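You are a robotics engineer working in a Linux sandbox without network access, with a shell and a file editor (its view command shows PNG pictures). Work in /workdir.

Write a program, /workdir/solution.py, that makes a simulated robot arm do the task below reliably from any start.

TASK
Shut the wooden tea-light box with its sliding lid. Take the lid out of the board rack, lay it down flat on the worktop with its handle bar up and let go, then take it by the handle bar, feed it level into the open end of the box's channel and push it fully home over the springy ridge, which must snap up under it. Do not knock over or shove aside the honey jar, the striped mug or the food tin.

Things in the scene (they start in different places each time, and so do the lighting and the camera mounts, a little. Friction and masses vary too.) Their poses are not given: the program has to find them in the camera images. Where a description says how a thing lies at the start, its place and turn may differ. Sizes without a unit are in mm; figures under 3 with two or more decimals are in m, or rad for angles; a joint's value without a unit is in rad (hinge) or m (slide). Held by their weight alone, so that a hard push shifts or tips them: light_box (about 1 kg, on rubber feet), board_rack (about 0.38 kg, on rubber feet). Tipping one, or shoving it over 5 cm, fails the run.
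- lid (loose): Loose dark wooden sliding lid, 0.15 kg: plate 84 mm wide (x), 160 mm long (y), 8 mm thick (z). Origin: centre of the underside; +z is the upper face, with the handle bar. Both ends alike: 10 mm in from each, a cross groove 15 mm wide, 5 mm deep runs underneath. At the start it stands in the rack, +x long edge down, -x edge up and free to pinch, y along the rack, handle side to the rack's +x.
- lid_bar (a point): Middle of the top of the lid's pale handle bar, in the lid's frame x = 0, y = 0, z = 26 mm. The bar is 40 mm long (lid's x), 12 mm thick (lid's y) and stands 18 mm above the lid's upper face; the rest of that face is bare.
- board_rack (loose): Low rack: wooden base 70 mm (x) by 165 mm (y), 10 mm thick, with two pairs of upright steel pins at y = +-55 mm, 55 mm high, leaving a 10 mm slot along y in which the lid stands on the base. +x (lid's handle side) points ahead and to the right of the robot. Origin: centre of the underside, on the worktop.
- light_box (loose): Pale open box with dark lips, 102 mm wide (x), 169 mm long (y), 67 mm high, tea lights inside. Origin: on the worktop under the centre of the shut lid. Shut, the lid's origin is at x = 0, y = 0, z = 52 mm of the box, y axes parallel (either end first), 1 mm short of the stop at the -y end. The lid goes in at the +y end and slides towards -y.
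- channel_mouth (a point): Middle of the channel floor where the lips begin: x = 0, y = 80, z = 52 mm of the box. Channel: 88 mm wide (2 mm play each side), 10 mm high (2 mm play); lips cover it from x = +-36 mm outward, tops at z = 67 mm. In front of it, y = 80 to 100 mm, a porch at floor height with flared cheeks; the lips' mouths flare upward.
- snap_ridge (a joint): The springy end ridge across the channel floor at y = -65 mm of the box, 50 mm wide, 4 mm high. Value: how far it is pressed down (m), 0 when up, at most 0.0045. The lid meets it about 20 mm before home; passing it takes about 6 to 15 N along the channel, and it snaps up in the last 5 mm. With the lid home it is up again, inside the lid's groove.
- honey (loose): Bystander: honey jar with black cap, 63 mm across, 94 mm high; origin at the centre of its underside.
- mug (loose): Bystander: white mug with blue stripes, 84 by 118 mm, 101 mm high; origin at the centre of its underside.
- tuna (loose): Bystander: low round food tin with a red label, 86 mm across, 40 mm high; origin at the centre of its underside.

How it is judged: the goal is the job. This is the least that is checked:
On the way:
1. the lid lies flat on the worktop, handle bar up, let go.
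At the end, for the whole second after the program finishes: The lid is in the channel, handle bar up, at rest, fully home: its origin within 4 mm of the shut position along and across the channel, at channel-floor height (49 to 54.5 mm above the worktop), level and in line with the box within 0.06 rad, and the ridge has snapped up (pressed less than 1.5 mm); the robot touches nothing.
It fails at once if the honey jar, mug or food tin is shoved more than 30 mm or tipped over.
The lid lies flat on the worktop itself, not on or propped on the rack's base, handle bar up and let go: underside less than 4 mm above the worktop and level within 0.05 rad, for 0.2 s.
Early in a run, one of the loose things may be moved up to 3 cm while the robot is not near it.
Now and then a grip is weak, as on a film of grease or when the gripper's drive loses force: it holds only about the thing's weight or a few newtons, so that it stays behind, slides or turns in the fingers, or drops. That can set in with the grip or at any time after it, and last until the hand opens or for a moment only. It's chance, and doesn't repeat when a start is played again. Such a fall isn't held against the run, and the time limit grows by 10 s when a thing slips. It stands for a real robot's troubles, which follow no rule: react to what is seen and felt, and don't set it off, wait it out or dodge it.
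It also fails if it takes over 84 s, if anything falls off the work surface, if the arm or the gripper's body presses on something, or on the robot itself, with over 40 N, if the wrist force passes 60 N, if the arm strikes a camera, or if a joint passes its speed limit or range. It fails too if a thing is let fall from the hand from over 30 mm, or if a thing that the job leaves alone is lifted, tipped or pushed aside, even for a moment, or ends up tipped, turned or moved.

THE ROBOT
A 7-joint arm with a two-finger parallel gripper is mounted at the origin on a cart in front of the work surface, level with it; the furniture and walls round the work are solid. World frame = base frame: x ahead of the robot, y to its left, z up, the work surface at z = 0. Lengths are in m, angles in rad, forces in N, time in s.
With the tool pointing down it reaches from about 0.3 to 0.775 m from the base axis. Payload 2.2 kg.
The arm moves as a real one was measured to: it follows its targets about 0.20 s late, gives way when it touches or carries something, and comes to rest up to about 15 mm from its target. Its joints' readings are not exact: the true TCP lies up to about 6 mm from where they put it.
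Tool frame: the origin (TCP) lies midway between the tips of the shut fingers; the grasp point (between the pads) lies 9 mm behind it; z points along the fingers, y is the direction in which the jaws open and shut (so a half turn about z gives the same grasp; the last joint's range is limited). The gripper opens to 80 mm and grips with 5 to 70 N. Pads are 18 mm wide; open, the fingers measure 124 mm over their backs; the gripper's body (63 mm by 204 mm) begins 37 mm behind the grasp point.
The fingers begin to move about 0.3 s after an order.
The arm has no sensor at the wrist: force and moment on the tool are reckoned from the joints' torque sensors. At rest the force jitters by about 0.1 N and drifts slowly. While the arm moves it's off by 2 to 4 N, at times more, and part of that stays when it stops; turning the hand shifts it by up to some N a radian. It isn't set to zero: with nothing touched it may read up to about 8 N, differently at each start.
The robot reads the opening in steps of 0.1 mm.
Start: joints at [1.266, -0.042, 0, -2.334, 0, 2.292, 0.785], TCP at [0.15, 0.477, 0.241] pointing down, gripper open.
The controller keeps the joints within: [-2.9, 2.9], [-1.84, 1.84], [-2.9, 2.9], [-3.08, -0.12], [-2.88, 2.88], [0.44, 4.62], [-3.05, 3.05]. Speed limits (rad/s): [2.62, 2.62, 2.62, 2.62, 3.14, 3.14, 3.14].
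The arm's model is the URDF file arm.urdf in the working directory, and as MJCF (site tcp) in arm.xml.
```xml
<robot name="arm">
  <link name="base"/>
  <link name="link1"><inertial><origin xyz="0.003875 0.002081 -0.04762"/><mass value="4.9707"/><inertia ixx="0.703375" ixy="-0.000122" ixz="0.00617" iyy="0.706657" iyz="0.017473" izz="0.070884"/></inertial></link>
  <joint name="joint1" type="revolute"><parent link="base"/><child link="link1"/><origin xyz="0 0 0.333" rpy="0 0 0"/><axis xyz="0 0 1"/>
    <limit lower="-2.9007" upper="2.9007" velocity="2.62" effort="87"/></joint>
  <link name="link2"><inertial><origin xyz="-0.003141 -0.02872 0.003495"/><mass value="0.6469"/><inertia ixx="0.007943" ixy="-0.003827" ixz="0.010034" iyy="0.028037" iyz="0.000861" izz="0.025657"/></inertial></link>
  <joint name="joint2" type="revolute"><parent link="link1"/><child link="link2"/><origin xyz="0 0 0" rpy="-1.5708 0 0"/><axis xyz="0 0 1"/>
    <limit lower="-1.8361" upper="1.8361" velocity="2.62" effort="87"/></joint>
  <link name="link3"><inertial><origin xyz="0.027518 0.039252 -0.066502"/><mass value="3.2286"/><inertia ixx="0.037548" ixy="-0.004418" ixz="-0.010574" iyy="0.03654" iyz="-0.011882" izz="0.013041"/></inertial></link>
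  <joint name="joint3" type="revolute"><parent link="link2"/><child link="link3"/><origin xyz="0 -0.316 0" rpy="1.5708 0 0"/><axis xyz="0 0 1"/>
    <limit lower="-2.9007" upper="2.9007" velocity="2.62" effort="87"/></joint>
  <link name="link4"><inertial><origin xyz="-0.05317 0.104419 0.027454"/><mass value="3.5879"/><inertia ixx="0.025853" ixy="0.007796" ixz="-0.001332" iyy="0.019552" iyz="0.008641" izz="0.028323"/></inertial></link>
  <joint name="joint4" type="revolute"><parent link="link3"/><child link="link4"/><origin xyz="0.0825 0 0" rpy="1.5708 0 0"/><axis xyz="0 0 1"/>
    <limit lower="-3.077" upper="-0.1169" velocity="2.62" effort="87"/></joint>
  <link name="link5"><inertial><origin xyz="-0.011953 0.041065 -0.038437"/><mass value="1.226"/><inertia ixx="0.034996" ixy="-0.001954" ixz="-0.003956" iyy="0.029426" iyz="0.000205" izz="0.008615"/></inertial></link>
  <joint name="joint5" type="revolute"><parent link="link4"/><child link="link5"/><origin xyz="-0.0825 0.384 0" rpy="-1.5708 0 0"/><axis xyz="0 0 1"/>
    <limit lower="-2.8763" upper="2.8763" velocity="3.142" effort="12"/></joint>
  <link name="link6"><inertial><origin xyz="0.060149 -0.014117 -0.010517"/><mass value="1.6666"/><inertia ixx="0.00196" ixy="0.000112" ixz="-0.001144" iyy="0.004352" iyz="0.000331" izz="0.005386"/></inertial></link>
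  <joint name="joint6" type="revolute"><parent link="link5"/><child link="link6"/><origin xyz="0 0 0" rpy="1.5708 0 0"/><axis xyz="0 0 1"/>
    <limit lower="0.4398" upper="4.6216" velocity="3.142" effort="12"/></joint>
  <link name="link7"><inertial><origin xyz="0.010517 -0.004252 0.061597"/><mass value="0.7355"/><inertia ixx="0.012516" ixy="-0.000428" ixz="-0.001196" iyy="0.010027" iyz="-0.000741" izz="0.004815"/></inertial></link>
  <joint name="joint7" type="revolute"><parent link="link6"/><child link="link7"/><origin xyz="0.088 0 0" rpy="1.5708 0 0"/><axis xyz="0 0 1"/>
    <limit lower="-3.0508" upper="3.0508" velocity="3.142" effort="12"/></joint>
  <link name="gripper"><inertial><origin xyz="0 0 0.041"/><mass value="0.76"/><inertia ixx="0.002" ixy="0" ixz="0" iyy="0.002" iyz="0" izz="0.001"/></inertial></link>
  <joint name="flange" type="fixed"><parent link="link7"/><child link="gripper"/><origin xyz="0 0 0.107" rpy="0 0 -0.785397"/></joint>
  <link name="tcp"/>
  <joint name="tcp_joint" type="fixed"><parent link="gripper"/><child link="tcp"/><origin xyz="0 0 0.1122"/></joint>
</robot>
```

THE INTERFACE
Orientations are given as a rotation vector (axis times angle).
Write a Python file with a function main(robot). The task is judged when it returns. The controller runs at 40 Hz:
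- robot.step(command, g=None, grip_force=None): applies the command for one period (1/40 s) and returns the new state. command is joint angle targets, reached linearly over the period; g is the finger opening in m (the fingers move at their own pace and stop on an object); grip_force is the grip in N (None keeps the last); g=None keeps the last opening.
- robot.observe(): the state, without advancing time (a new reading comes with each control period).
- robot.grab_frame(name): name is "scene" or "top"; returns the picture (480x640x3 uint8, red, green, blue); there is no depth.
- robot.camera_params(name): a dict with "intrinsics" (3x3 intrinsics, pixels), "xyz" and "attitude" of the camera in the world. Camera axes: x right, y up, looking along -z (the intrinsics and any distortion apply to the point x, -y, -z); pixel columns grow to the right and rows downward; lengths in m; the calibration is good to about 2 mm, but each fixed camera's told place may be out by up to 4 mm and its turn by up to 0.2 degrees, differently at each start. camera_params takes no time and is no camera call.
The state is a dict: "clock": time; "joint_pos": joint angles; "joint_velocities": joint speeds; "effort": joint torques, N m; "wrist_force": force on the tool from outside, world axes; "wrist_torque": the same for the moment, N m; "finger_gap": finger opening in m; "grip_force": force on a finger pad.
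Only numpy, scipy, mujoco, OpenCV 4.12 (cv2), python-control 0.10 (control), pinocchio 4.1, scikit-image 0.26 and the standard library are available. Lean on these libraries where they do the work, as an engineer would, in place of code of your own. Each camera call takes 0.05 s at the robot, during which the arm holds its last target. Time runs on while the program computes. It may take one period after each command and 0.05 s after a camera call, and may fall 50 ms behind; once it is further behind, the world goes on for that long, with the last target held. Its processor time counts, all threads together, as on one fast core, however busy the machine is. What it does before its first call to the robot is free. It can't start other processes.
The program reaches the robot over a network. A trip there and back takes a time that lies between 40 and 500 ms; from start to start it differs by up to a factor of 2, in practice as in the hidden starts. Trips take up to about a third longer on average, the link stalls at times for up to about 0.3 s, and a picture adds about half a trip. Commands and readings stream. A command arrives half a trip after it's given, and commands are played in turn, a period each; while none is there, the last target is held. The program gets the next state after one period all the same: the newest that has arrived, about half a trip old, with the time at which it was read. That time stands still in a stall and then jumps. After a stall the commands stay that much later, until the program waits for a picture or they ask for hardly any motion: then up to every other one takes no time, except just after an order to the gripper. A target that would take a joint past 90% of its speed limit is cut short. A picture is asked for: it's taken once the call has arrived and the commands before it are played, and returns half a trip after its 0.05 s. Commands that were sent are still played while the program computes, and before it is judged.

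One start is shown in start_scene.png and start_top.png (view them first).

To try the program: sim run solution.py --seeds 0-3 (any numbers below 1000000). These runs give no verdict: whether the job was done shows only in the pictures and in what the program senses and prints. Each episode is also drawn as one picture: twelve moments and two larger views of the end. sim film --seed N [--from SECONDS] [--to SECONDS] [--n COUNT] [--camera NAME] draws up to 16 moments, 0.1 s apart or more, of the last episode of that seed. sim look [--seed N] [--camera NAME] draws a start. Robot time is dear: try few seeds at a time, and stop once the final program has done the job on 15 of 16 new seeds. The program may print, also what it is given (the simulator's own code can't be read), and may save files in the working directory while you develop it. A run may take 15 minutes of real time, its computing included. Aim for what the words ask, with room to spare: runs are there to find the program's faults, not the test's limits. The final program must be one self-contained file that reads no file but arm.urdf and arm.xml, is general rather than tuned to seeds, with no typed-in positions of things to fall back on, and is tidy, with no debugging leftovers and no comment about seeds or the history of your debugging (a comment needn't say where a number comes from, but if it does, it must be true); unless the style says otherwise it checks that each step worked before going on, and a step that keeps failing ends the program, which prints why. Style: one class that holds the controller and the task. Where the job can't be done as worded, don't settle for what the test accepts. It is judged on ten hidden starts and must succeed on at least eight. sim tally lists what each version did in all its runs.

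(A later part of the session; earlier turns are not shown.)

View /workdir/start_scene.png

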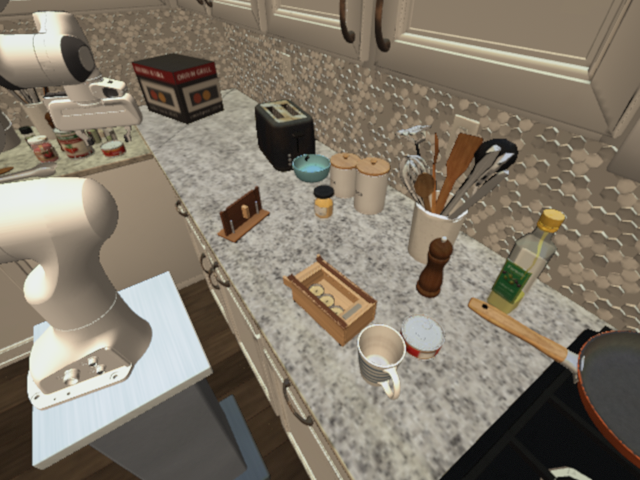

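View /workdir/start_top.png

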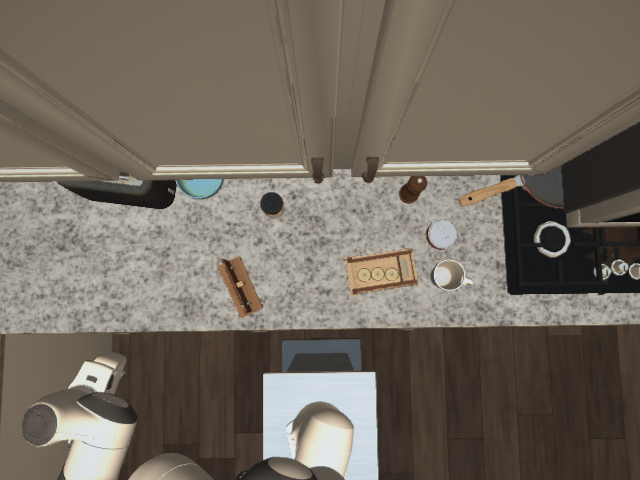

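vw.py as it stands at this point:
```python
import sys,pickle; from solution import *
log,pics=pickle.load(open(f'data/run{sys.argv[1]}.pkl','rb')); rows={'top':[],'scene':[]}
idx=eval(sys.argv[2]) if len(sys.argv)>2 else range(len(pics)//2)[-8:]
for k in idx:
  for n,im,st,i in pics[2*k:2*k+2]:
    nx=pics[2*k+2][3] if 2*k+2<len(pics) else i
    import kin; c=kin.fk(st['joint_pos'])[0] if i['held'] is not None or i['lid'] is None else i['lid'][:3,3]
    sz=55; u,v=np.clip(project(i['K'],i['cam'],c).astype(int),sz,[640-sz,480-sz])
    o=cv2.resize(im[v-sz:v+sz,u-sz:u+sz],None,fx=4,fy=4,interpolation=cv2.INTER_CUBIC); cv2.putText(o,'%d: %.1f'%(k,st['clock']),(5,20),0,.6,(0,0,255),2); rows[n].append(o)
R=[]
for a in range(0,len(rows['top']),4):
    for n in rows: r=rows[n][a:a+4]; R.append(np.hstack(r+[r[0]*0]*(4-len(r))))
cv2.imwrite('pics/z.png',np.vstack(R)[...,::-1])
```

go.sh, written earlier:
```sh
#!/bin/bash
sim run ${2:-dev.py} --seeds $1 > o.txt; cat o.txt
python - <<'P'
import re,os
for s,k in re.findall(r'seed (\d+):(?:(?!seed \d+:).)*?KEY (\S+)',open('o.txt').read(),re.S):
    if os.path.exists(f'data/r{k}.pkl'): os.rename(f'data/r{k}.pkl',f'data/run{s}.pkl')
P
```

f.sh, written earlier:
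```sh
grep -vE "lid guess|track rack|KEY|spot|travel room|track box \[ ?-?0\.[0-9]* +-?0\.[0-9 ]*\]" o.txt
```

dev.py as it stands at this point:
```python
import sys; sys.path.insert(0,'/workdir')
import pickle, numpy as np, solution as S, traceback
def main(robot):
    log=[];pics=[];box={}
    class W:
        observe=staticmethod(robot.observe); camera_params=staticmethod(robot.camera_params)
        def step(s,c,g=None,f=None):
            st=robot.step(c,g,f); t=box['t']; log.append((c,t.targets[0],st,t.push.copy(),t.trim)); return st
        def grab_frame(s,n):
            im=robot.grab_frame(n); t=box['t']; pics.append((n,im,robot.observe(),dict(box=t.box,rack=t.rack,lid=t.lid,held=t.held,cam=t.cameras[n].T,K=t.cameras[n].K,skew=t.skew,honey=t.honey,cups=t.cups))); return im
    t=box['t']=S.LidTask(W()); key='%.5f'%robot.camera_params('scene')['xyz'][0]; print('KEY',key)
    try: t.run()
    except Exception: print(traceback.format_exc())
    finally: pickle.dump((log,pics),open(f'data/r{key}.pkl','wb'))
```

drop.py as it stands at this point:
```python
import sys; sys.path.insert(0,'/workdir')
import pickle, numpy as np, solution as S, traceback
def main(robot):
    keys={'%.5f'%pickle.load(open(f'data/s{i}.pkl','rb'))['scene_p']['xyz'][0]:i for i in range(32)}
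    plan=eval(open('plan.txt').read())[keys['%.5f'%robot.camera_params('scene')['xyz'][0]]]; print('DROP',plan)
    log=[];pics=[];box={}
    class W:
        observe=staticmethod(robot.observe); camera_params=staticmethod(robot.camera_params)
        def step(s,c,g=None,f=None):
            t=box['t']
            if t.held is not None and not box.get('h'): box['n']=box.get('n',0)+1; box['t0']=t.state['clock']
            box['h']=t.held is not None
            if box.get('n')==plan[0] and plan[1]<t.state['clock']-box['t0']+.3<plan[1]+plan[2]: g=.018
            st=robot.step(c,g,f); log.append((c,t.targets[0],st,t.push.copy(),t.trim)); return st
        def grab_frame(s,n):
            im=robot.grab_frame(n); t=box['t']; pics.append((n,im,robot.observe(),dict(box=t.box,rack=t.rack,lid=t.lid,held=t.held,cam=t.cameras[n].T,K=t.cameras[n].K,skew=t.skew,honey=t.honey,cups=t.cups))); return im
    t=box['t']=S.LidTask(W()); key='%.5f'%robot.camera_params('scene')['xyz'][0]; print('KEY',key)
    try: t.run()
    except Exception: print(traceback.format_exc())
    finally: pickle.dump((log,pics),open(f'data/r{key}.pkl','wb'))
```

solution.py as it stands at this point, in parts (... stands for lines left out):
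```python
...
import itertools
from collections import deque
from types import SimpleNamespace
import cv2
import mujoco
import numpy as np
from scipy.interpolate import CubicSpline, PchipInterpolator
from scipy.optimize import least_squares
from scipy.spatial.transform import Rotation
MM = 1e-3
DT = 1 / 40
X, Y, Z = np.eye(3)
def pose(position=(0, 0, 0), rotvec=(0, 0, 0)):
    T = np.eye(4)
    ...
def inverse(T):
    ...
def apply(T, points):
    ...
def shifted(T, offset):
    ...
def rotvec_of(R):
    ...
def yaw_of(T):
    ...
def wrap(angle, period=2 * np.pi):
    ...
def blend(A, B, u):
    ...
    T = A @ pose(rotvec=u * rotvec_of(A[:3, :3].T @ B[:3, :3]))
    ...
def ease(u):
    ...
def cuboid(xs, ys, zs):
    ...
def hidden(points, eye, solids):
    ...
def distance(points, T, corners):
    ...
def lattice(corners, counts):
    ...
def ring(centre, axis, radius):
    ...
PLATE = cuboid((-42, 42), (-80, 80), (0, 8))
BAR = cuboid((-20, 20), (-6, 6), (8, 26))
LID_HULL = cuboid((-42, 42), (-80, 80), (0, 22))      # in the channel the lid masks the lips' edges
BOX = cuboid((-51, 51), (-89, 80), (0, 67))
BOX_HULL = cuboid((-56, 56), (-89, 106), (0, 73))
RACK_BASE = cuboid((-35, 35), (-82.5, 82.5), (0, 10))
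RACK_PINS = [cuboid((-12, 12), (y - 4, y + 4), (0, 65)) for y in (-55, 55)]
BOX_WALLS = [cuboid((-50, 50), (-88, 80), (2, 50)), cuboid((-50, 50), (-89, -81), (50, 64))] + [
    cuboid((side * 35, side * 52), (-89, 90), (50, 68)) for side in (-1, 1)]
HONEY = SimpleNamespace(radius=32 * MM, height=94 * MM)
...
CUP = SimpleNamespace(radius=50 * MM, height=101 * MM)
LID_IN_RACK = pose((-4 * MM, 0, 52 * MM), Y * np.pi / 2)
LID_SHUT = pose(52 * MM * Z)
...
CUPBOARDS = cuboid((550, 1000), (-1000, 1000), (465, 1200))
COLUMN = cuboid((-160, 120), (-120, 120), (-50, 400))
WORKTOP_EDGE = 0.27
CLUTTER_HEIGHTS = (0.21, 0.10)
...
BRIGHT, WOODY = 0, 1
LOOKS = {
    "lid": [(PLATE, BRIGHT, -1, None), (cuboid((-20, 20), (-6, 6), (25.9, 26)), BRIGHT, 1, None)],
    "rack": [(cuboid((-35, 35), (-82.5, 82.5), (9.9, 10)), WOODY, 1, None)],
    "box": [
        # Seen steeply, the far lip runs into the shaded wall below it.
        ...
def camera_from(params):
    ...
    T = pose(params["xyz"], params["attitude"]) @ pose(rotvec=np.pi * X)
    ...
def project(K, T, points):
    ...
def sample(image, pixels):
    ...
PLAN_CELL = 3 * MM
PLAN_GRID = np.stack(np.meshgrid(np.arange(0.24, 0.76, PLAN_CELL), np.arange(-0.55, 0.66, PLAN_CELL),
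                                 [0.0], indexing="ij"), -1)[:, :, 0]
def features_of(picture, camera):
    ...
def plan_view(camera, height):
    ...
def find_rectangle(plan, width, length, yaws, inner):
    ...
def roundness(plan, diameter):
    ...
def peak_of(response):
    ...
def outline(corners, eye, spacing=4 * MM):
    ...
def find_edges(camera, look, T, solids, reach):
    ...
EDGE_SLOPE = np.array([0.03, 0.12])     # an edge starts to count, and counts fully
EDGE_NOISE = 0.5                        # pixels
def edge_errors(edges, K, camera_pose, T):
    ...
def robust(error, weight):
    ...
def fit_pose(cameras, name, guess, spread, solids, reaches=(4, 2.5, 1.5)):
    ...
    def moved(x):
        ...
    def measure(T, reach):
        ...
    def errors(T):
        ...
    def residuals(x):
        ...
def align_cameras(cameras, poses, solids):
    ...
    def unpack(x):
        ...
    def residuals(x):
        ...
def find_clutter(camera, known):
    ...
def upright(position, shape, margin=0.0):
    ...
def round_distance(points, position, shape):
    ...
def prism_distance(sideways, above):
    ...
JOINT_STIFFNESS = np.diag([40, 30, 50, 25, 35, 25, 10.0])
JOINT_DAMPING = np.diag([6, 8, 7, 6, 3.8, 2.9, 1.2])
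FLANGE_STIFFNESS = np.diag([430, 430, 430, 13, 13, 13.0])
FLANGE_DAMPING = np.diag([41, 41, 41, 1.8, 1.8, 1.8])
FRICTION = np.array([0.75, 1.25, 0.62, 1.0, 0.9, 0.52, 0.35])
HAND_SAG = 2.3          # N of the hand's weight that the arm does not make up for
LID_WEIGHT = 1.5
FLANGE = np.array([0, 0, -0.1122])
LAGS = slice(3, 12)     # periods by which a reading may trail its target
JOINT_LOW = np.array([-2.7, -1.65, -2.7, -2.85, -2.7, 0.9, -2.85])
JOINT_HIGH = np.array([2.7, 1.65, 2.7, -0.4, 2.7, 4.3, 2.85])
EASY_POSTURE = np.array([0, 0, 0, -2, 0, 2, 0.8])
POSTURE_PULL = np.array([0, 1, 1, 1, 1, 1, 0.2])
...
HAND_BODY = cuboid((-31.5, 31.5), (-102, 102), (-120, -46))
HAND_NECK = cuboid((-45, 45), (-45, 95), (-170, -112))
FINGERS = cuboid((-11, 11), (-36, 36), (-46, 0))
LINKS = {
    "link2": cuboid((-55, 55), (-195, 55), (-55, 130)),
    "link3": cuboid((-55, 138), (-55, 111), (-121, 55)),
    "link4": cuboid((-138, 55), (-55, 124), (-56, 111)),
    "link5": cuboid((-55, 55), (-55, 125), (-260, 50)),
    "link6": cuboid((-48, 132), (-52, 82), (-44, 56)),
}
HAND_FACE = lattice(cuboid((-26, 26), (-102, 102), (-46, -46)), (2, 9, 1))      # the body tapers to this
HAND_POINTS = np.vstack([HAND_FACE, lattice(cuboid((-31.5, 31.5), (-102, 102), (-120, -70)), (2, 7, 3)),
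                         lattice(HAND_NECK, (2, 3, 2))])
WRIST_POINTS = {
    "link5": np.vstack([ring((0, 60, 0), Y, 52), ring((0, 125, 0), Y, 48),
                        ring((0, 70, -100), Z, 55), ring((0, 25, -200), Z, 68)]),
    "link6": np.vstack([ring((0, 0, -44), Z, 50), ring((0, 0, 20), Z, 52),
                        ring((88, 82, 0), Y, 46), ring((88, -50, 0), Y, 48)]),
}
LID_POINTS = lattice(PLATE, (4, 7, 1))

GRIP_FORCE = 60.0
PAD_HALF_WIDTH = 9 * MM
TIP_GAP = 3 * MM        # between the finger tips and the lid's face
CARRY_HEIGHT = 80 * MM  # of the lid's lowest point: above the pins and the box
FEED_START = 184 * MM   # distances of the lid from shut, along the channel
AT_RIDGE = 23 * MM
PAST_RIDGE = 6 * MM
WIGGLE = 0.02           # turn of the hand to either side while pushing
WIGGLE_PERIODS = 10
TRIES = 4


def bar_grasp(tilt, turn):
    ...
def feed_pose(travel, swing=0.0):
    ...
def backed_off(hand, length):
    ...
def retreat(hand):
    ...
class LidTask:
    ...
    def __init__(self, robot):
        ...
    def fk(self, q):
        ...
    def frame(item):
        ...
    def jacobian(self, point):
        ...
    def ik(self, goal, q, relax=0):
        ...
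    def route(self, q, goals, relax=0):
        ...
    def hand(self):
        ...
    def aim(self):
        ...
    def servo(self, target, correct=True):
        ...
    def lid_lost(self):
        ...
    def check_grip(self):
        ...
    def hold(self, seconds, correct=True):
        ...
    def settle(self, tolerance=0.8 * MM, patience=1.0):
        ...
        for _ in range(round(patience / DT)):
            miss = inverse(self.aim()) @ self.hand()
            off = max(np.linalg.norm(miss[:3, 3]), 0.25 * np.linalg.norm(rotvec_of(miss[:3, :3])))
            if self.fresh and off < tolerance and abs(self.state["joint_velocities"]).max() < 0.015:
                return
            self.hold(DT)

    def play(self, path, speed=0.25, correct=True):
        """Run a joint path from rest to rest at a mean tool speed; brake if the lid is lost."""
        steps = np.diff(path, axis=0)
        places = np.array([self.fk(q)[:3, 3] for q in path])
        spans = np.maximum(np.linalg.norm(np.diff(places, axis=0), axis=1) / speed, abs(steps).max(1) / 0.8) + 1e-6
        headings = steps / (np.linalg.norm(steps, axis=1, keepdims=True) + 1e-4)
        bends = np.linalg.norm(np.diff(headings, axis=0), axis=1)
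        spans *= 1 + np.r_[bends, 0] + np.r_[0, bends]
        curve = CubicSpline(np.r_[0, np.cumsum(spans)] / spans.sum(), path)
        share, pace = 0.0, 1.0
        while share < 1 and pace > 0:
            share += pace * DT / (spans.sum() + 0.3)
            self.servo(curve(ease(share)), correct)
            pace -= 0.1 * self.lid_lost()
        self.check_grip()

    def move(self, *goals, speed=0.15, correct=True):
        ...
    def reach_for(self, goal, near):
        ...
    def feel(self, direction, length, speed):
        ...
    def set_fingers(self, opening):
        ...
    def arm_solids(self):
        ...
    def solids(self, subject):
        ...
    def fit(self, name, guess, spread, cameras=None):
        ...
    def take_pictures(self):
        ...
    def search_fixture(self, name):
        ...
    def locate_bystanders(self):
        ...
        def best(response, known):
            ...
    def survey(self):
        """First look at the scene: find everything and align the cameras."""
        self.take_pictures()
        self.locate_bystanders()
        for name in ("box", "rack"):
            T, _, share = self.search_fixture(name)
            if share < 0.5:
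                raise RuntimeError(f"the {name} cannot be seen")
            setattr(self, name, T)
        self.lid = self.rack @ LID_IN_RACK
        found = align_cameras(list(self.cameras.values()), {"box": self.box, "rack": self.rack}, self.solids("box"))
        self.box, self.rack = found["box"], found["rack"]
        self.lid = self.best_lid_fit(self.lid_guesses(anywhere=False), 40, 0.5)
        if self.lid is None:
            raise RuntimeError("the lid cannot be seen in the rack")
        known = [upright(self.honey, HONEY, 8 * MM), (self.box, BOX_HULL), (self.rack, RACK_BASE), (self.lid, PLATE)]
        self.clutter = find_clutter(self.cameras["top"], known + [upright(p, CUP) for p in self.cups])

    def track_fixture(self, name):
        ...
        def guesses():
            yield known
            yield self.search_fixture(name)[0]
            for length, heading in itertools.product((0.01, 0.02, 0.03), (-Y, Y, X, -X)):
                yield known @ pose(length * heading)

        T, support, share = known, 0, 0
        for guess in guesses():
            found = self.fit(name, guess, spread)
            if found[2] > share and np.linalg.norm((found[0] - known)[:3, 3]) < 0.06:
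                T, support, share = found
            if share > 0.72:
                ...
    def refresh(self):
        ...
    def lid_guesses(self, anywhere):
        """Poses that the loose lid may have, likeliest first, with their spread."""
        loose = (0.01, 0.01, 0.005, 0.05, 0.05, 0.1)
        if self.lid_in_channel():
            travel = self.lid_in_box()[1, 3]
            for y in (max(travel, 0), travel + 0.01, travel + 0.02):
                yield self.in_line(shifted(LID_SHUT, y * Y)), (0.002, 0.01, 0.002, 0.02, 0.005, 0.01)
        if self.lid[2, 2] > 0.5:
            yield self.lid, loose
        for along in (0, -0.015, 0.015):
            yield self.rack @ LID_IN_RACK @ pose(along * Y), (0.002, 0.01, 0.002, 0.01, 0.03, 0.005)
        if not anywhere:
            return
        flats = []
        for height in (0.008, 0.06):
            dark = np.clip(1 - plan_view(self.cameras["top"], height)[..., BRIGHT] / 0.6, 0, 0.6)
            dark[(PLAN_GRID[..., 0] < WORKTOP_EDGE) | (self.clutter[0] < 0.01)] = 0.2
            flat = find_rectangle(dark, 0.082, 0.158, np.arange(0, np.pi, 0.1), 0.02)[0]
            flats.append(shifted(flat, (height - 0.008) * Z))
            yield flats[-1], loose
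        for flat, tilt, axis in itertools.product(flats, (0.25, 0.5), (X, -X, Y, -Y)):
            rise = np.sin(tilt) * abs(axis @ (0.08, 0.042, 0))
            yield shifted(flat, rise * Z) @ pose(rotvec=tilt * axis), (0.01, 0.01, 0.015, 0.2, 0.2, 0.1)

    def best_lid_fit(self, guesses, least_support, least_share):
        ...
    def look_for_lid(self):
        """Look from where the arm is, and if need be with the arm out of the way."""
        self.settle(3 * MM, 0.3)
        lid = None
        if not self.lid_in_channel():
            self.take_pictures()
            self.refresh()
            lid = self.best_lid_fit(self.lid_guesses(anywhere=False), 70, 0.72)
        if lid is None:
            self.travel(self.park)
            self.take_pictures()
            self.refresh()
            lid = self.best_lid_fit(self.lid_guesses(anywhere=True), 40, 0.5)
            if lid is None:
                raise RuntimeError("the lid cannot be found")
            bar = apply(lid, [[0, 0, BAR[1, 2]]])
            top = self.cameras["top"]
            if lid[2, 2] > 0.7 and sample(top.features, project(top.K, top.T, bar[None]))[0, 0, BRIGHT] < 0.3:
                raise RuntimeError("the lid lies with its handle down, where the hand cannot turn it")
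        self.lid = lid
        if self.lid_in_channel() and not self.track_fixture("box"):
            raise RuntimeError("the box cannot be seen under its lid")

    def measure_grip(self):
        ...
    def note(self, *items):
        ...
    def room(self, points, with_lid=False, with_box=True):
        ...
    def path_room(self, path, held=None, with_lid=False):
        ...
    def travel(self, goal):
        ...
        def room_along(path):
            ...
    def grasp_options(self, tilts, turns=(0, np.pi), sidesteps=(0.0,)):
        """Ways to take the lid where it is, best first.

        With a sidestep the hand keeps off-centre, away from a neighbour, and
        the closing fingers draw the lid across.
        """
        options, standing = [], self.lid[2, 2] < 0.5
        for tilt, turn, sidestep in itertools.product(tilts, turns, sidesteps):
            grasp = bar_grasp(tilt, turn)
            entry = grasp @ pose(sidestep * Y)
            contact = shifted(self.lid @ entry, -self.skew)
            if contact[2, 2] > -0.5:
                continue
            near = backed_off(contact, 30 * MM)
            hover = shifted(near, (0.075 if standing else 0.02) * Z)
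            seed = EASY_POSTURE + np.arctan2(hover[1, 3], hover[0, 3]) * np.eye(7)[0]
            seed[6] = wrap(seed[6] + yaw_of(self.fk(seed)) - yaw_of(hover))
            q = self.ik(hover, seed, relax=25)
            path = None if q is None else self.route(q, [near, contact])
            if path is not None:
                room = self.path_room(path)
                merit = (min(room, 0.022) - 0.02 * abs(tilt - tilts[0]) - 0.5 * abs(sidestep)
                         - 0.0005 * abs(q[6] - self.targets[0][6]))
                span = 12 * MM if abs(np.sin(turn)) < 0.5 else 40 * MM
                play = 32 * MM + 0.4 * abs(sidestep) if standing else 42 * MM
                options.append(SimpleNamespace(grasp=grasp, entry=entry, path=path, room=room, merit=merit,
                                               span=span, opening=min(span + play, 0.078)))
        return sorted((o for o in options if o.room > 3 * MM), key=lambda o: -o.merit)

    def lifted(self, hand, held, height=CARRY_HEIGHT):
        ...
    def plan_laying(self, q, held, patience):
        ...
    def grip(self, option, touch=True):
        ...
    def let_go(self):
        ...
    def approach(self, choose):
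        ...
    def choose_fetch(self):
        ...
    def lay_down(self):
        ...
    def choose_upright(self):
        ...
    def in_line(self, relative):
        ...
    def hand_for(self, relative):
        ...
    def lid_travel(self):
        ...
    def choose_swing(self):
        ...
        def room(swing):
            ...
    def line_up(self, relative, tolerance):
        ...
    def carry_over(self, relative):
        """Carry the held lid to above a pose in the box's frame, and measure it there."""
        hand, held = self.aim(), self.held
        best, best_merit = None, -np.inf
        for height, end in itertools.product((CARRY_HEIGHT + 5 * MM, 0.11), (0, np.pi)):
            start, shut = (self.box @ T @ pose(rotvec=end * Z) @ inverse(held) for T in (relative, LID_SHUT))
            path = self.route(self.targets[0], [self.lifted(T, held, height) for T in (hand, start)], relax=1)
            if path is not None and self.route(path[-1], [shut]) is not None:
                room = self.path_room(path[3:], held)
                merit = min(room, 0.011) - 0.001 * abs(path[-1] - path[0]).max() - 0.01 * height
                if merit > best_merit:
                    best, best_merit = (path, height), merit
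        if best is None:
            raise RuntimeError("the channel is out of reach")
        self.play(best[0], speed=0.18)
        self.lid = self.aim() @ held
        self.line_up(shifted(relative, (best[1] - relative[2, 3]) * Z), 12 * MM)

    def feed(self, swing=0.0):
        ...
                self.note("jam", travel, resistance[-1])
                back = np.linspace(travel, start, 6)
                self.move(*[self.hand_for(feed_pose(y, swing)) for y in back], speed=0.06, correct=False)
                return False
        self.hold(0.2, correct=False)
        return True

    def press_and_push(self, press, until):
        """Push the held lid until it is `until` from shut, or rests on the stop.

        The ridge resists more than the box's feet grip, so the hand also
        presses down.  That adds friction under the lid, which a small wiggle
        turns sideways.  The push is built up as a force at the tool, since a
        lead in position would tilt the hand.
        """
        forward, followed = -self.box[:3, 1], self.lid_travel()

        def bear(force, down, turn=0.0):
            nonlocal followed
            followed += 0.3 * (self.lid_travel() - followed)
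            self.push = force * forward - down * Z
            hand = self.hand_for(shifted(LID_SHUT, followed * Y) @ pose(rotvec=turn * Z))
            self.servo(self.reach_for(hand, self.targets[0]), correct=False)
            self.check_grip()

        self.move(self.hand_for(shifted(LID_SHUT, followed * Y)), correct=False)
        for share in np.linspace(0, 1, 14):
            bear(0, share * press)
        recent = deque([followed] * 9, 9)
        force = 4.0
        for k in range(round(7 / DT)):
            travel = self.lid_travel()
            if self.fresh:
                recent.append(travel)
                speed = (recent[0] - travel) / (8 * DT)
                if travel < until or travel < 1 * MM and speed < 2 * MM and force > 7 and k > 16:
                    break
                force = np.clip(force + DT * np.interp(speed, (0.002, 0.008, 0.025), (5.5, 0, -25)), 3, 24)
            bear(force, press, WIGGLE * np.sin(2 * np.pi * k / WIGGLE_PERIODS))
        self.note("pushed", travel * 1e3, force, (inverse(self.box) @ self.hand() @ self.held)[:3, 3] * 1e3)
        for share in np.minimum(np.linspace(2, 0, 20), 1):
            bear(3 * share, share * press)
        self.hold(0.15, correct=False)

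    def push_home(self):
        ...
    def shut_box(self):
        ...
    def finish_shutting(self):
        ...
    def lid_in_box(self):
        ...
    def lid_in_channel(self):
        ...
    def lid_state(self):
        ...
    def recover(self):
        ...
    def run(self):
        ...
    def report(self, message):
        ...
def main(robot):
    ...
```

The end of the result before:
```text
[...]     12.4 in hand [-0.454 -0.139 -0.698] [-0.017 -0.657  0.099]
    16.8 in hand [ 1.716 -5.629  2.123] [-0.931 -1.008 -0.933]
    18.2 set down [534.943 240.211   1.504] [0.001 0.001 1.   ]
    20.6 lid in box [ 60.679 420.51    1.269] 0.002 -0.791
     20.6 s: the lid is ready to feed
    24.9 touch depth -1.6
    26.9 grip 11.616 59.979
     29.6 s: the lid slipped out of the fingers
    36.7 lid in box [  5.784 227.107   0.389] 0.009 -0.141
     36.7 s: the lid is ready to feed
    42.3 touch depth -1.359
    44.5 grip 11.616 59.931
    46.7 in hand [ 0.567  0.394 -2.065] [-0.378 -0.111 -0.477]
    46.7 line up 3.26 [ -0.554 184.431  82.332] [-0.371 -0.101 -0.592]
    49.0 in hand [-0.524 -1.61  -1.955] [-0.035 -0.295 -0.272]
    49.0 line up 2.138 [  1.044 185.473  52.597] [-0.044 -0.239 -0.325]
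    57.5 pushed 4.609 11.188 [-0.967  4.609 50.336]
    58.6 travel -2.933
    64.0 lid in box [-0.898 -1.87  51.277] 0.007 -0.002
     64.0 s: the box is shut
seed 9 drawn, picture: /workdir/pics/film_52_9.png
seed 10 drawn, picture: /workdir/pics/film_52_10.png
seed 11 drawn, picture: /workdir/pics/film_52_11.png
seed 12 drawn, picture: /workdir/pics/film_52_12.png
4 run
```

```bash
cd /workdir; sed -i 's/- 0.0005 \* abs(q\[6\]/- 0.001 * abs(q[6]/' solution.py; echo "{13:(1,3.2,.45),14:(1,3.7,.45),15:(2,4.6,.45),16:(2,7.3,.45)}" > plan.txt; ./go.sh 13-16 drop.py >/dev/null; sh f.sh
```

```text
seed 13: ran (64.42 s, 2.74 s of it while the program computed)
  peaks (forces smoothed over 0.04 s; joint_speed as a share of its limit): {'wrist_N': 33.27, 'joint_speed': 0.52}
  printed:
    DROP (1, 3.2, 0.45)
    0.3 lid in box [-92.933 428.56   54.158] 1.575 -0.878
      0.3 s: the lid is to be laid flat
    0.3 fetch 0.036 0.036 [ 0.707  0.    -0.707] [ 0.076  0.326  0.129 -2.18   0.762  2.007  1.453]
    3.8 fetch 0.034 0.037 [ 0.707  0.    -0.707] [ 0.081  0.328  0.131 -2.179  0.765  2.017  1.455]
    8.2 touch depth -2.744
    10.4 grip 11.616 59.995
    12.3 in hand [-0.712  0.465 -1.468] [ 0.015 -0.224  0.052]
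     14.6 s: the lid slipped out of the fingers
    19.5 lid in box [-37.937 374.313   7.442] 0.119 -0.671
     19.5 s: the lid is to be laid flat
    19.5 fetch 0.032 0.04 [ 0.  0. -1.] [ 0.325  0.376  0.016 -2.312  0.227  2.642  1.69 ]
    25.7 touch depth -0.016
    27.9 grip 11.616 59.99
    29.9 in hand [ 0.239  0.817 -0.749] [-0.052 -0.019 -0.559]
    32.2 in hand [-0.454  0.345 -0.472] [ 0.026  0.496 -0.297]
    33.5 set down [504.904  60.104   0.851] [-0.  0.  1.]
    36.2 lid in box [  0.351 255.445   0.555] 0.008 -0.688
     36.2 s: the lid is ready to feed
    40.3 touch depth -0.985
    42.6 grip 11.616 59.858
    45.6 in hand [ 1.216 -1.106 -0.866] [-0.556 -0.014 -0.199]
    45.6 line up 2.011 [ -1.451 185.364  83.828] [-0.558 -0.079 -0.319]
    47.6 in hand [-0.334 -1.068 -1.103] [-0.064  0.201 -0.106]
    47.6 line up 1.863 [ -0.191 185.355  52.914] [-0.093  0.2   -0.056]
    56.4 pushed 5.468 14.295 [-1.579  5.468 51.844]
    57.4 track box [ 0.076 -1.436] 45.0 1.0
    57.4 travel -2.387
    62.9 lid in box [-1.291 -1.357 51.377] 0.007 -0.002
     62.9 s: the box is shut
seed 14: ran (48.23 s, 2.1 s of it while the program computed)
  peaks (forces smoothed over 0.04 s; joint_speed as a share of its limit): {'wrist_N': 32.51, 'joint_speed': 0.44}
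  printed:
    DROP (1, 3.7, 0.45)
    0.2 lid in box [-67.089 460.98   53.185] 1.575 -1.191
      0.2 s: the lid is to be laid flat
    0.2 fetch 0.035 0.034 [ 0.707  0.    -0.707] [ 0.051  0.245  0.153 -2.312  0.859  2.093 -1.681]
    7.9 touch depth -6.235
    10.0 grip 11.616 59.996
    11.7 in hand [-0.494 -0.977 -2.42 ] [ 0.057 -0.91   0.104]
     14.6 s: the lid slipped out of the fingers
    19.1 lid in box [-62.545 362.807   1.349] 0.004 -1.379
     19.1 s: the lid is ready to feed
    24.5 touch depth -0.905
    26.3 grip 11.616 59.827
    29.8 in hand [-5.735  4.966 -1.827] [ 0.31  -0.035 -0.333]
    29.8 line up 6.461 [ -5.719 189.946  83.167] [ 0.293 -0.053 -0.128]
    31.9 in hand [ 0.236  0.21  -0.528] [ 0.19  -0.07   0.011]
    31.9 line up 0.506 [  0.475 184.334  54.628] [ 0.174 -0.043 -0.046]
    40.1 pushed 4.862 13.889 [-0.911  4.862 51.828]
    41.1 track box [ 0.219 -1.453] 52.456 0.971
    41.1 travel -2.677
    46.7 lid in box [-0.589 -1.539 51.342] 0.009 0.001
     46.7 s: the box is shut
seed 15: ran (85.7 s, 3.19 s of it while the program computed)
  peaks (forces smoothed over 0.04 s; joint_speed as a share of its limit): {'wrist_N': 33.34, 'joint_speed': 0.45}
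  printed:
    DROP (2, 4.6, 0.45)
    0.3 lid in box [-96.757 291.473  54.826] 1.581 -1.072
      0.3 s: the lid is to be laid flat
    0.3 fetch 0.035 0.034 [ 0.707  0.    -0.707] [-0.062  0.198  0.115 -2.376  0.881  2.089 -1.71 ]
    8.3 touch depth -1.471
    10.3 grip 11.616 60.001
    12.1 in hand [ 5.63  -2.965  0.085] [ 0.025 -0.121  0.101]
      2.000e-03]
    17.0 in hand [ 3.867 -4.991  2.942] [-0.514 -0.974 -0.727]
    18.2 set down [474.853 389.81    3.865] [0.001 0.001 1.   ]
    20.6 lid in box [-81.    514.599   3.54 ] 0.001 -0.776
     20.6 s: the lid is ready to feed
    24.6 touch depth 0.661
    26.3 grip 11.616 59.984
    30.1 in hand [-6.261 -1.21  -1.611] [ 0.586  1.376 -0.611]
    30.1 line up 7.515 [ -6.563 183.693  83.915] [ 0.574  1.385 -0.647]
     31.9 s: the lid slipped out of the fingers
    38.6 lid in box [ -2.763 184.236   0.656] 0.017 0.031
     38.6 s: the lid is to be laid flat
    38.6 fetch 0.044 0.036 [ 0.  0. -1.] [-0.006  0.359  0.098 -2.387 -0.045  2.741 -0.523]
    44.1 touch depth -2.297
    45.8 grip 39.468 59.986
    47.8 in hand [ 5.962 -0.969 -1.594] [ 0.085 -0.57   0.002]
    50.7 in hand [-1.141 -0.984  0.668] [-0.008  0.185 -0.118]
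    52.1 set down [385.656 330.123   2.448] [-0.001 -0.     1.   ]
    54.7 lid in box [-158.119  438.166    3.189] 0.001 0.626
     54.7 s: the lid is ready to feed
    59.9 touch depth 0.891
    61.7 grip 11.616 59.788
    65.5 in hand [ 0.563  1.159 -3.169] [-0.29  -1.993 -0.773]
    65.5 line up 5.149 [ -0.257 182.197  81.711] [-0.306 -1.976 -0.712]
    67.2 in hand [0.188 0.761 0.364] [ 0.12  -0.211 -0.275]
    67.2 line up 1.074 [ -0.199 183.232  55.227] [ 0.098 -0.286 -0.295]
    75.9 pushed 5.761 13.548 [3.0000e-03 5.7610e+00 5.2715e+01]
    76.8 travel -4.591
    84.2 lid in box [-0.526 -2.236 51.556] 0.01 -0.002
     84.2 s: the box is shut
seed 16: ran (67.54 s, 2.55 s of it while the program computed)
  peaks (forces smoothed over 0.04 s; joint_speed as a share of its limit): {'wrist_N': 30.98, 'joint_speed': 0.55}
  printed:
    DROP (2, 7.3, 0.45)
    0.3 lid in box [-80.109 359.062  53.664] 1.577 -0.919
      0.3 s: the lid is to be laid flat
    0.3 fetch 0.024 0.035 [ 0.707  0.    -0.707] [-0.036  0.373  0.242 -2.125  0.721  2.022 -1.642]
    8.1 touch depth -3.898
    10.1 grip 11.616 60.034
    11.9 in hand [ 1.613 -0.634 -3.014] [ 0.037 -0.326  0.011]
    16.3 in hand [ 0.827 -6.537  3.985] [-0.928 -1.04  -0.703]
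    17.6 set down [474.789 419.973   2.051] [0.001 0.    1.   ]
    20.1 lid in box [-66.604 537.089   2.603] 0.005 -0.926
     20.1 s: the lid is ready to feed
    24.0 touch depth -0.401
    25.8 grip 11.616 59.971
    29.7 in hand [ 5.851 -0.295 -2.014] [-0.24  -1.19  -0.401]
    29.7 line up 6.643 [ -6.274 184.521  83.006] [-0.219 -1.239 -0.283]
    31.6 in hand [0.217 0.992 0.309] [ 0.063 -0.135 -0.459]
    31.6 line up 1.301 [1.34000e-01 1.83148e+02 5.51610e+01] [ 0.052 -0.032 -0.527]
     33.8 s: the lid slipped out of the fingers
    39.8 lid in box [ -0.434 149.627  28.105] 0.354 -0.003
     39.8 s: the lid is ready to feed
    44.9 touch depth -0.276
    46.6 grip 11.616 59.784
    49.1 in hand [ 6.002  0.04  -1.782] [-0.294 -0.227 -0.151]
    49.1 track box [ 0.972 -8.984] 391.315 0.961
    49.1 line up 12.06 [-11.413 192.761  83.493] [-0.264 -0.286  1.026]
    50.1 in hand [0.199 0.475 0.61 ] [-0.21   0.15  -0.034]
    50.1 line up 1.072 [  0.332 182.956  85.034] [-0.254  0.202 -0.001]
    51.5 in hand [0.35 0.19 0.04] [ 0.027 -0.038 -0.168]
    51.5 line up 0.745 [1.15000e-01 1.84321e+02 5.52040e+01] [-0.027  0.004 -0.09 ]
    59.9 pushed 4.592 11.409 [-0.931  4.592 52.367]
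    60.8 track box [ 0.06  -1.187] 93.0 1.0
    60.8 travel -3.742
    66.0 lid in box [-0.753 -1.512 51.057] 0.012 -0.003
     66.0 s: the box is shut
seed 13 drawn, picture: /workdir/pics/film_56_13.png
seed 14 drawn, picture: /workdir/pics/film_56_14.png
seed 15 drawn, picture: /workdir/pics/film_56_15.png
seed 16 drawn, picture: /workdir/pics/film_56_16.png
4 run
```

```bash
cd /workdir; cat > t5.py <<'E'
import pickle,glob,re,numpy as np,kin
np.set_printoptions(precision=0,suppress=True,linewidth=170)
for f in sorted(glob.glob('data/run*.pkl'),key=lambda f:int(re.findall(r'\d+',f)[0])):
    log,pics=pickle.load(open(f,'rb')); I=[p[3] for p in pics[2::2]]
    g=lambda i:np.r_[i['honey'][:2],i['cups'][0][:2],i['cups'][1][:2],i['rack'][:2,3],i['box'][:2,3]]*1e3
    s=''
    if len(I)>5 and f!='data/run8.pkl':
        k=[j for j,l in enumerate(log) if l[3][2]<-1]
        if k:
            F=np.array([l[2]['wrist_force'] for l in log[k[0]-190:k[0]-15]]); F=(F-F[:5].mean(0))@I[-1]['box'][:3,:3]; s=np.round(abs(F).max(0),1).tolist()
    print(f,g(I[1])-g(I[0]),g(I[-1])-g(I[0]),s)
E
python t5.py; python vw.py 13 "[0,1,2,3]"
```

```text
data/run0.pkl [ 0.  0. -6.  0. -6.  0. -0. -0.  0.  0.] [-6.  3. -6.  0. -6.  0.  0.  0. -1. -2.] [2.1, 2.4, 1.7]
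data/run1.pkl [ 3. -3.  3. -3.  3. -3. -0. -0.  0. -0.] [ 3. -3.  3. -3.  3. -3.  0.  0.  0.  0.] [1.2, 1.6, 1.5]
data/run2.pkl [-3.  3. -3.  0. -6.  3. -0.  0. -0. -0.] [-3.  3. -3.  0. -6.  3.  0.  0. -0. -1.] [1.5, 1.4, 1.2]
data/run3.pkl [ 0.  6.  0.  6.  0.  3. -0. -0. -0.  0.] [ 0.  6.  0.  6.  0.  3.  0. -0.  0. -1.] [1.8, 2.3, 1.6]
data/run4.pkl [ 0.  0.  0. -3.  0.  0. -0. -0.  0. -0.] [ 0.  0.  0. -3.  0.  0. -0. -0. -0. -1.] [1.2, 1.3, 2.0]
data/run5.pkl [ 0.  0. -3.  0. -3.  0. -1. -1. -0. -0.] [-3.  0. -3.  0. -3.  0. -0.  0. -0. -0.] [1.8, 2.6, 1.0]
data/run6.pkl [ 0.  3.  0.  3.  0.  3. -0. -0. -0. -0.] [ 0.  3.  0.  3.  0.  3. -1. -0.  0. -1.] [2.5, 4.8, 2.2]
data/run7.pkl [ 0.  0. -3.  3. -3.  3. -0. -0.  0.  0.] [ 0.  0. -3.  3. -3.  3.  0.  0. -0. -1.] [1.1, 1.5, 1.6]
data/run8.pkl [ 3.  0.  3.  0.  3.  0. -0. -0.  0.  0.] [  3.   0.   3.   0.   3.   0.  -0.   0. -11. 118.] 
data/run9.pkl [-9.  0. -6.  0. -6.  0.  0. -0.  0. -0.] [-9.  0. -6.  0. -6.  0. -0.  0.  0. -1.] [2.2, 3.6, 3.2]
data/run10.pkl [ 0.  0.  0.  0.  3.  3. -0. -0. -0.  0.] [ 0.  0.  0.  0.  3.  3. -0.  0. -0. -1.] [1.3, 2.2, 1.0]
data/run11.pkl [ 0.  0.  0.  3.  0.  0. -0. -0.  0.  0.] [ 0.  0.  0.  3.  0.  0. -1. -1. -0. -1.] [2.2, 1.6, 2.3]
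data/run12.pkl [-3. -3. -3.  0. -3. -3. -0. -0. -0. -0.] [-3. -3. -3.  0. -3. -3.  0.  0.  0. -1.] [1.3, 1.0, 2.2]
data/run13.pkl [-6.  0. -3.  0. -6.  0.  0. -0.  0.  0.] [-6.  0. -3.  0. -6.  0. -0.  0. -0. -1.] [3.2, 3.3, 2.0]
data/run14.pkl [ 3.  0.  3.  0.  3.  0. -0.  0.  0. -0.] [ 3.  0.  3.  0.  3.  0. -0. -0.  0. -1.] [1.7, 1.4, 2.5]
data/run15.pkl [-3.  0. -3. -3. -3. -3. -0. -0.  0. -0.] [-3.  0. -3. -3. -3. -3.  0.  0.  0. -0.] [1.2, 1.6, 1.3]
data/run16.pkl [ 0.  0.  3.  6.  0.  3.  0. -0. -0.  0.] [  3.   6.   3.   6.   0.   3.  -0.   0.   0. -10.] [1.1, 1.5, 1.8]
data/run18.pkl [-3. -3. -3. -3. -3. -3.  0.  0.  0.  0.] [-3. -3. -3. -3.  0. -6.  0. -0.  0.  0.] [1.1, 3.6, 3.3]
data/run19.pkl [ 0.  0. -6. -3. -6.  0. -0. -0.  0. -0.] [-6. -3. -6. -3. -6.  0. -0.  0. -0. -1.] [1.9, 2.2, 1.4]
```

```bash
cd /workdir; python - <<'E'
exec(open('ed.py').read())
rep('''        self.box, self.rack = found["box"], found["rack"]
''','''        self.box, self.rack = found["box"], found["rack"]
        self.locate_bystanders()
''')
rep("            if share > 0.72:","            if share > 0.86:")
rep("itertools.product((0.01, 0.02, 0.03), (-Y, Y, X, -X))","itertools.product((0.012, 0.026), (-Y, Y, X, -X, X + Y, X - Y, Y - X, -X - Y))")
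rep("(0, -0.015, 0.015):","(0, -0.015, 0.015, -0.03, 0.03):")
rep("def play(self, path, speed=0.25, correct=True):","def play(self, path, speed, correct=True):")
rep("abs(steps).max(1) / 0.8)","abs(steps).max(1) / 0.9)")
rep("AT_RIDGE = 23 * MM","IN_MOUTH = 152 * MM\nAT_RIDGE = 23 * MM")
between("    def feed(","    def press_and_push(",'''    def slide(self, goal, swing):
        """Slide the held lid along the channel until `goal` from shut, or until it meets resistance."""
        travel = self.lid_travel()
        self.move(self.hand_for(feed_pose(travel, swing)), speed=0.05, correct=travel > 0.172)
        unloaded = np.array(self.state["wrist_force"])
        resistance = deque([0.0] * 5, 5)
        speed = 0.0
        while travel > goal and min(resistance) < 3.5:
            limit = np.interp(travel - goal, (0, 0.025), (0.015, 0.025 if travel > IN_MOUTH else 0.065))
            speed = min(speed + 0.15 * DT, limit)
            travel -= speed * DT
            # Once the channel guides the lid, the arm only yields.
            self.servo(self.reach_for(self.hand_for(feed_pose(travel, swing)), self.targets[0]), travel > 0.172)
            self.check_grip()
            resistance.append((self.state["wrist_force"] - unloaded) @ self.box[:3, 1])
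        self.note("slid", travel * 1e3, max(resistance))
        self.hold(0.2, correct=False)

    def box_shift(self):
        """Look how far the box has moved along its channel."""
        before = self.box
        self.take_pictures()
        self.lid = self.hand() @ self.held
        if not self.track_fixture("box"):
            raise RuntimeError("the box is not where it was")
        return -(inverse(before) @ self.box)[1, 3]

    def feed(self, swing=0.0):
        """Feed the held lid in up to the ridge; if it catches, draw it back and say so."""
        start = self.lid_travel()
        for _ in range(TRIES):
            entering = self.lid_travel() > IN_MOUTH + 6 * MM
            self.slide(IN_MOUTH if entering else AT_RIDGE, swing)
            if self.lid_travel() < AT_RIDGE + 6 * MM:
                return True
            # The box slides under a few newtons, so a catch shows best in the picture.
            if self.box_shift() > 2.5 * MM:
                break
        back = np.linspace(self.lid_travel(), start, 6)
        self.move(*[self.hand_for(feed_pose(y, swing)) for y in back], speed=0.06, correct=False)
        return False

''')
rep('''            self.take_pictures()
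            self.lid = self.hand() @ self.held
            if not self.track_fixture("box"):
                raise RuntimeError("the box is not where it was")
            self.note("travel", self.lid_travel() * 1e3)
''','''            shift = self.box_shift()
            self.note("travel", self.lid_travel() * 1e3, shift * 1e3)
''')
rep('''        hand, held = self.aim(), self.held
        best, best_merit''','''        held = self.held
        corners = apply(self.lid, LID_POINTS)
        if distance(corners, self.box, BOX_HULL).min() < 0 and corners[:, 2].min() < 0.02:
            # A lid that leans on the porch may have its end under the lips.
            overlap = BOX_HULL[1, 1] - apply(inverse(self.box), corners)[:, 1].min()
            self.move(shifted(self.aim(), min(overlap, 0.04) * self.box[:3, 1] + 2 * MM * Z), speed=0.04, correct=False)
        hand = self.aim()
        best, best_merit''')
save()
d=open('dev.py').read()
d=d.replace("    try: t.run()","""    keys={'%.5f'%pickle.load(open(f'data/s{i}.pkl','rb'))['scene_p']['xyz'][0]:i for i in range(32)}
    what,dv=eval(open('plan.txt').read())[keys[key]]; old=t.survey; print('MOVE',what,dv)
    def survey():
        old(); d=getattr(t,what)[:3,:3]@np.array([*dv,0]); setattr(t,what,S.shifted(getattr(t,what),d))
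        if what=='rack': t.lid=S.shifted(t.lid,d)
    t.survey=survey
    try: t.run()""")
open('mv.py','w').write(d)
E
echo "{17:('rack',(0,.03)),20:('rack',(-.021,-.021)),21:('box',(.021,.021)),22:('rack',(-.03,0))}" > plan.txt; ./go.sh 17,20-22 mv.py >/dev/null; sh f.sh | grep -v "in hand\|grip"; grep "track rack" o.txt | grep -vE "\[ ?-?0\.[0-9]* +-?0\.[0-9 ]*\]"
```

```text
seed 17: ran (51.22 s, 2.73 s of it while the program computed)
  peaks (forces smoothed over 0.04 s; joint_speed as a share of its limit): {'wrist_N': 32.86, 'joint_speed': 0.51}
  printed:
    MOVE rack (0, 0.03)
    0.3 lid in box [-92.583 561.509  54.127] 1.576 -0.812
      0.3 s: the lid is to be laid flat
    0.3 fetch 0.025 0.036 [ 0.707  0.    -0.707] [ 0.226  0.56   0.234 -1.834  0.719  2.021  1.656]
    3.5 fetch 0.034 0.037 [ 0.707  0.    -0.707] [ 0.236  0.49   0.21  -1.945  0.757  2.045  1.607]
    8.7 touch depth -3.317
    18.9 set down [505.414 180.118   5.204] [0.003 0.002 1.   ]
    21.7 lid in box [-36.038 356.574   0.792] 0.004 0.065
     21.7 s: the lid is ready to feed
    26.7 touch depth -0.411
    31.5 line up 2.942 [  1.098 186.264  82.536] [ 0.285  0.11  -0.149]
    33.0 line up 1.905 [ -0.207 183.597  55.861] [ 0.217 -0.328 -0.306]
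    34.9 slid 151.712 1.155
    38.3 slid 22.771 1.561
    42.4 pushed 4.148 13.696 [-1.507  4.148 51.748]
     43.5 s: the box is not where it was
    49.0 track box [ 0.351 11.892] 143.797 0.79
    49.0 lid in box [ -1.773 -15.101  51.759] 0.001 -0.002
     49.0 s: the box is shut
seed 20: ran (52.64 s, 2.67 s of it while the program computed)
  peaks (forces smoothed over 0.04 s; joint_speed as a share of its limit): {'wrist_N': 33.6, 'joint_speed': 0.55}
  printed:
    MOVE rack (-0.021, -0.021)
    0.3 lid in box [-138.727  560.418   54.246] 1.574 -0.719
      0.3 s: the lid is to be laid flat
    0.3 fetch 0.036 0.035 [ 0.707  0.    -0.707] [ 0.36   0.291  0.114 -2.233  0.794  2.03   1.449]
    3.4 fetch 0.034 0.034 [ 0.707  0.    -0.707] [ 0.303  0.37   0.151 -2.121  0.756  2.004  1.477]
    8.3 touch depth -3.907
    20.2 set down [475.283 180.047   4.04 ] [0.002 0.002 1.   ]
    23.0 lid in box [ -1.914 400.06    2.857] 0.012 -0.111
     23.0 s: the lid is ready to feed
    28.2 touch depth -2.071
    33.1 line up 3.591 [ -1.021 186.077  82.697] [ 0.404  0.993 -0.318]
    34.9 line up 1.262 [ -0.865 182.891  55.679] [-0.043  0.032 -0.03 ]
    36.9 slid 151.664 1.729
    40.3 slid 22.818 1.704
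    44.6 pushed 4.865 15.724 [-0.63   4.865 52.785]
    45.6 travel -4.21 0.327
    51.2 lid in box [-2.156 -2.205 50.772] 0.02 0.001
     51.2 s: the box is shut
seed 21: ran (47.93 s, 2.12 s of it while the program computed)
  peaks (forces smoothed over 0.04 s; joint_speed as a share of its limit): {'wrist_N': 33.1, 'joint_speed': 0.51}
  printed:
    MOVE box (0.021, 0.021)
    0.2 lid in box [-92.533 422.515  55.487] 1.575 -1.246
      0.2 s: the lid is to be laid flat
    0.2 fetch 0.027 0.033 [ 0.777  0.    -0.629] [ 0.107  0.325  0.224 -2.187  0.946  2.365 -1.388]
    4.5 track box [-21.004 -20.953] 369.335 0.982
    7.8 touch depth -0.678
    16.6 set down [414.857  89.716   1.909] [0.001 0.    1.   ]
    19.1 lid in box [-121.659  232.672    2.23 ] 0.001 -1.558
     19.1 s: the lid is ready to feed
    23.7 touch depth 0.595
    28.8 line up 3.038 [ -2.944 185.633  83.862] [-0.366 -0.568 -0.248]
    31.0 line up 1.513 [ -0.331 183.632  55.957] [ 0.002 -0.072 -0.244]
    32.9 slid 151.733 0.606
    36.2 slid 22.898 1.552
    40.2 pushed 5.592 13.814 [ 0.3    5.592 53.152]
    41.1 travel -4.153 0.334
    46.4 lid in box [-0.176 -1.513 51.379] 0.016 0.005
     46.4 s: the box is shut
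seed 22: ran (50.52 s, 2.5 s of it while the program computed)
  peaks (forces smoothed over 0.04 s; joint_speed as a share of its limit): {'wrist_N': 32.83, 'joint_speed': 0.49}
  printed:
    MOVE rack (-0.03, 0)
    0.2 lid in box [-25.311 426.228  53.577] 1.58 -1.212
      0.2 s: the lid is to be laid flat
    0.2 fetch 0.032 0.033 [ 0.777  0.    -0.629] [ 0.007  0.277  0.183 -2.24   0.792  2.179 -1.563]
    5.0 fetch 0.022 0.033 [ 0.839  0.    -0.545] [-0.     0.262  0.173 -2.24   0.689  2.232 -1.507]
    9.7 touch depth -6.181
    19.1 set down [444.674 360.115   2.802] [ 0.001 -0.001  1.   ]
    21.7 lid in box [-35.429 563.817   1.946] 0.003 -1.23
     21.7 s: the lid is ready to feed
    25.8 touch depth -0.597
    31.6 line up 9.647 [ -9.051 186.213  83.031] [-0.163 -0.295 -0.378]
    33.2 line up 0.954 [ -0.304 184.328  54.75 ] [-0.184 -0.612 -0.274]
    35.2 slid 151.776 2.061
    38.5 slid 22.816 0.546
    42.7 pushed 5.73 15.694 [-1.91   5.73  52.062]
     43.6 s: the box is not where it was
    49.0 track box [-0.535 -1.583] 156.0 0.963
    49.0 lid in box [-0.977 -1.441 52.033] 0.001 -0.002
     49.0 s: the box is shut
seed 17 drawn, picture: /workdir/pics/film_60_17.png
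seed 20 drawn, picture: /workdir/pics/film_60_20.png
seed 21 drawn, picture: /workdir/pics/film_60_21.png
seed 22 drawn, picture: /workdir/pics/film_60_22.png
4 run
    3.5 track rack [-9.0000e-03 -3.0056e+01] 71.0 0.877
    3.4 track rack [21.248 20.768] 51.474 0.817
    11.3 track rack [-1.338  0.361] 116.0 1.0
    5.0 track rack [30.214 -0.289] 68.0 0.958
```

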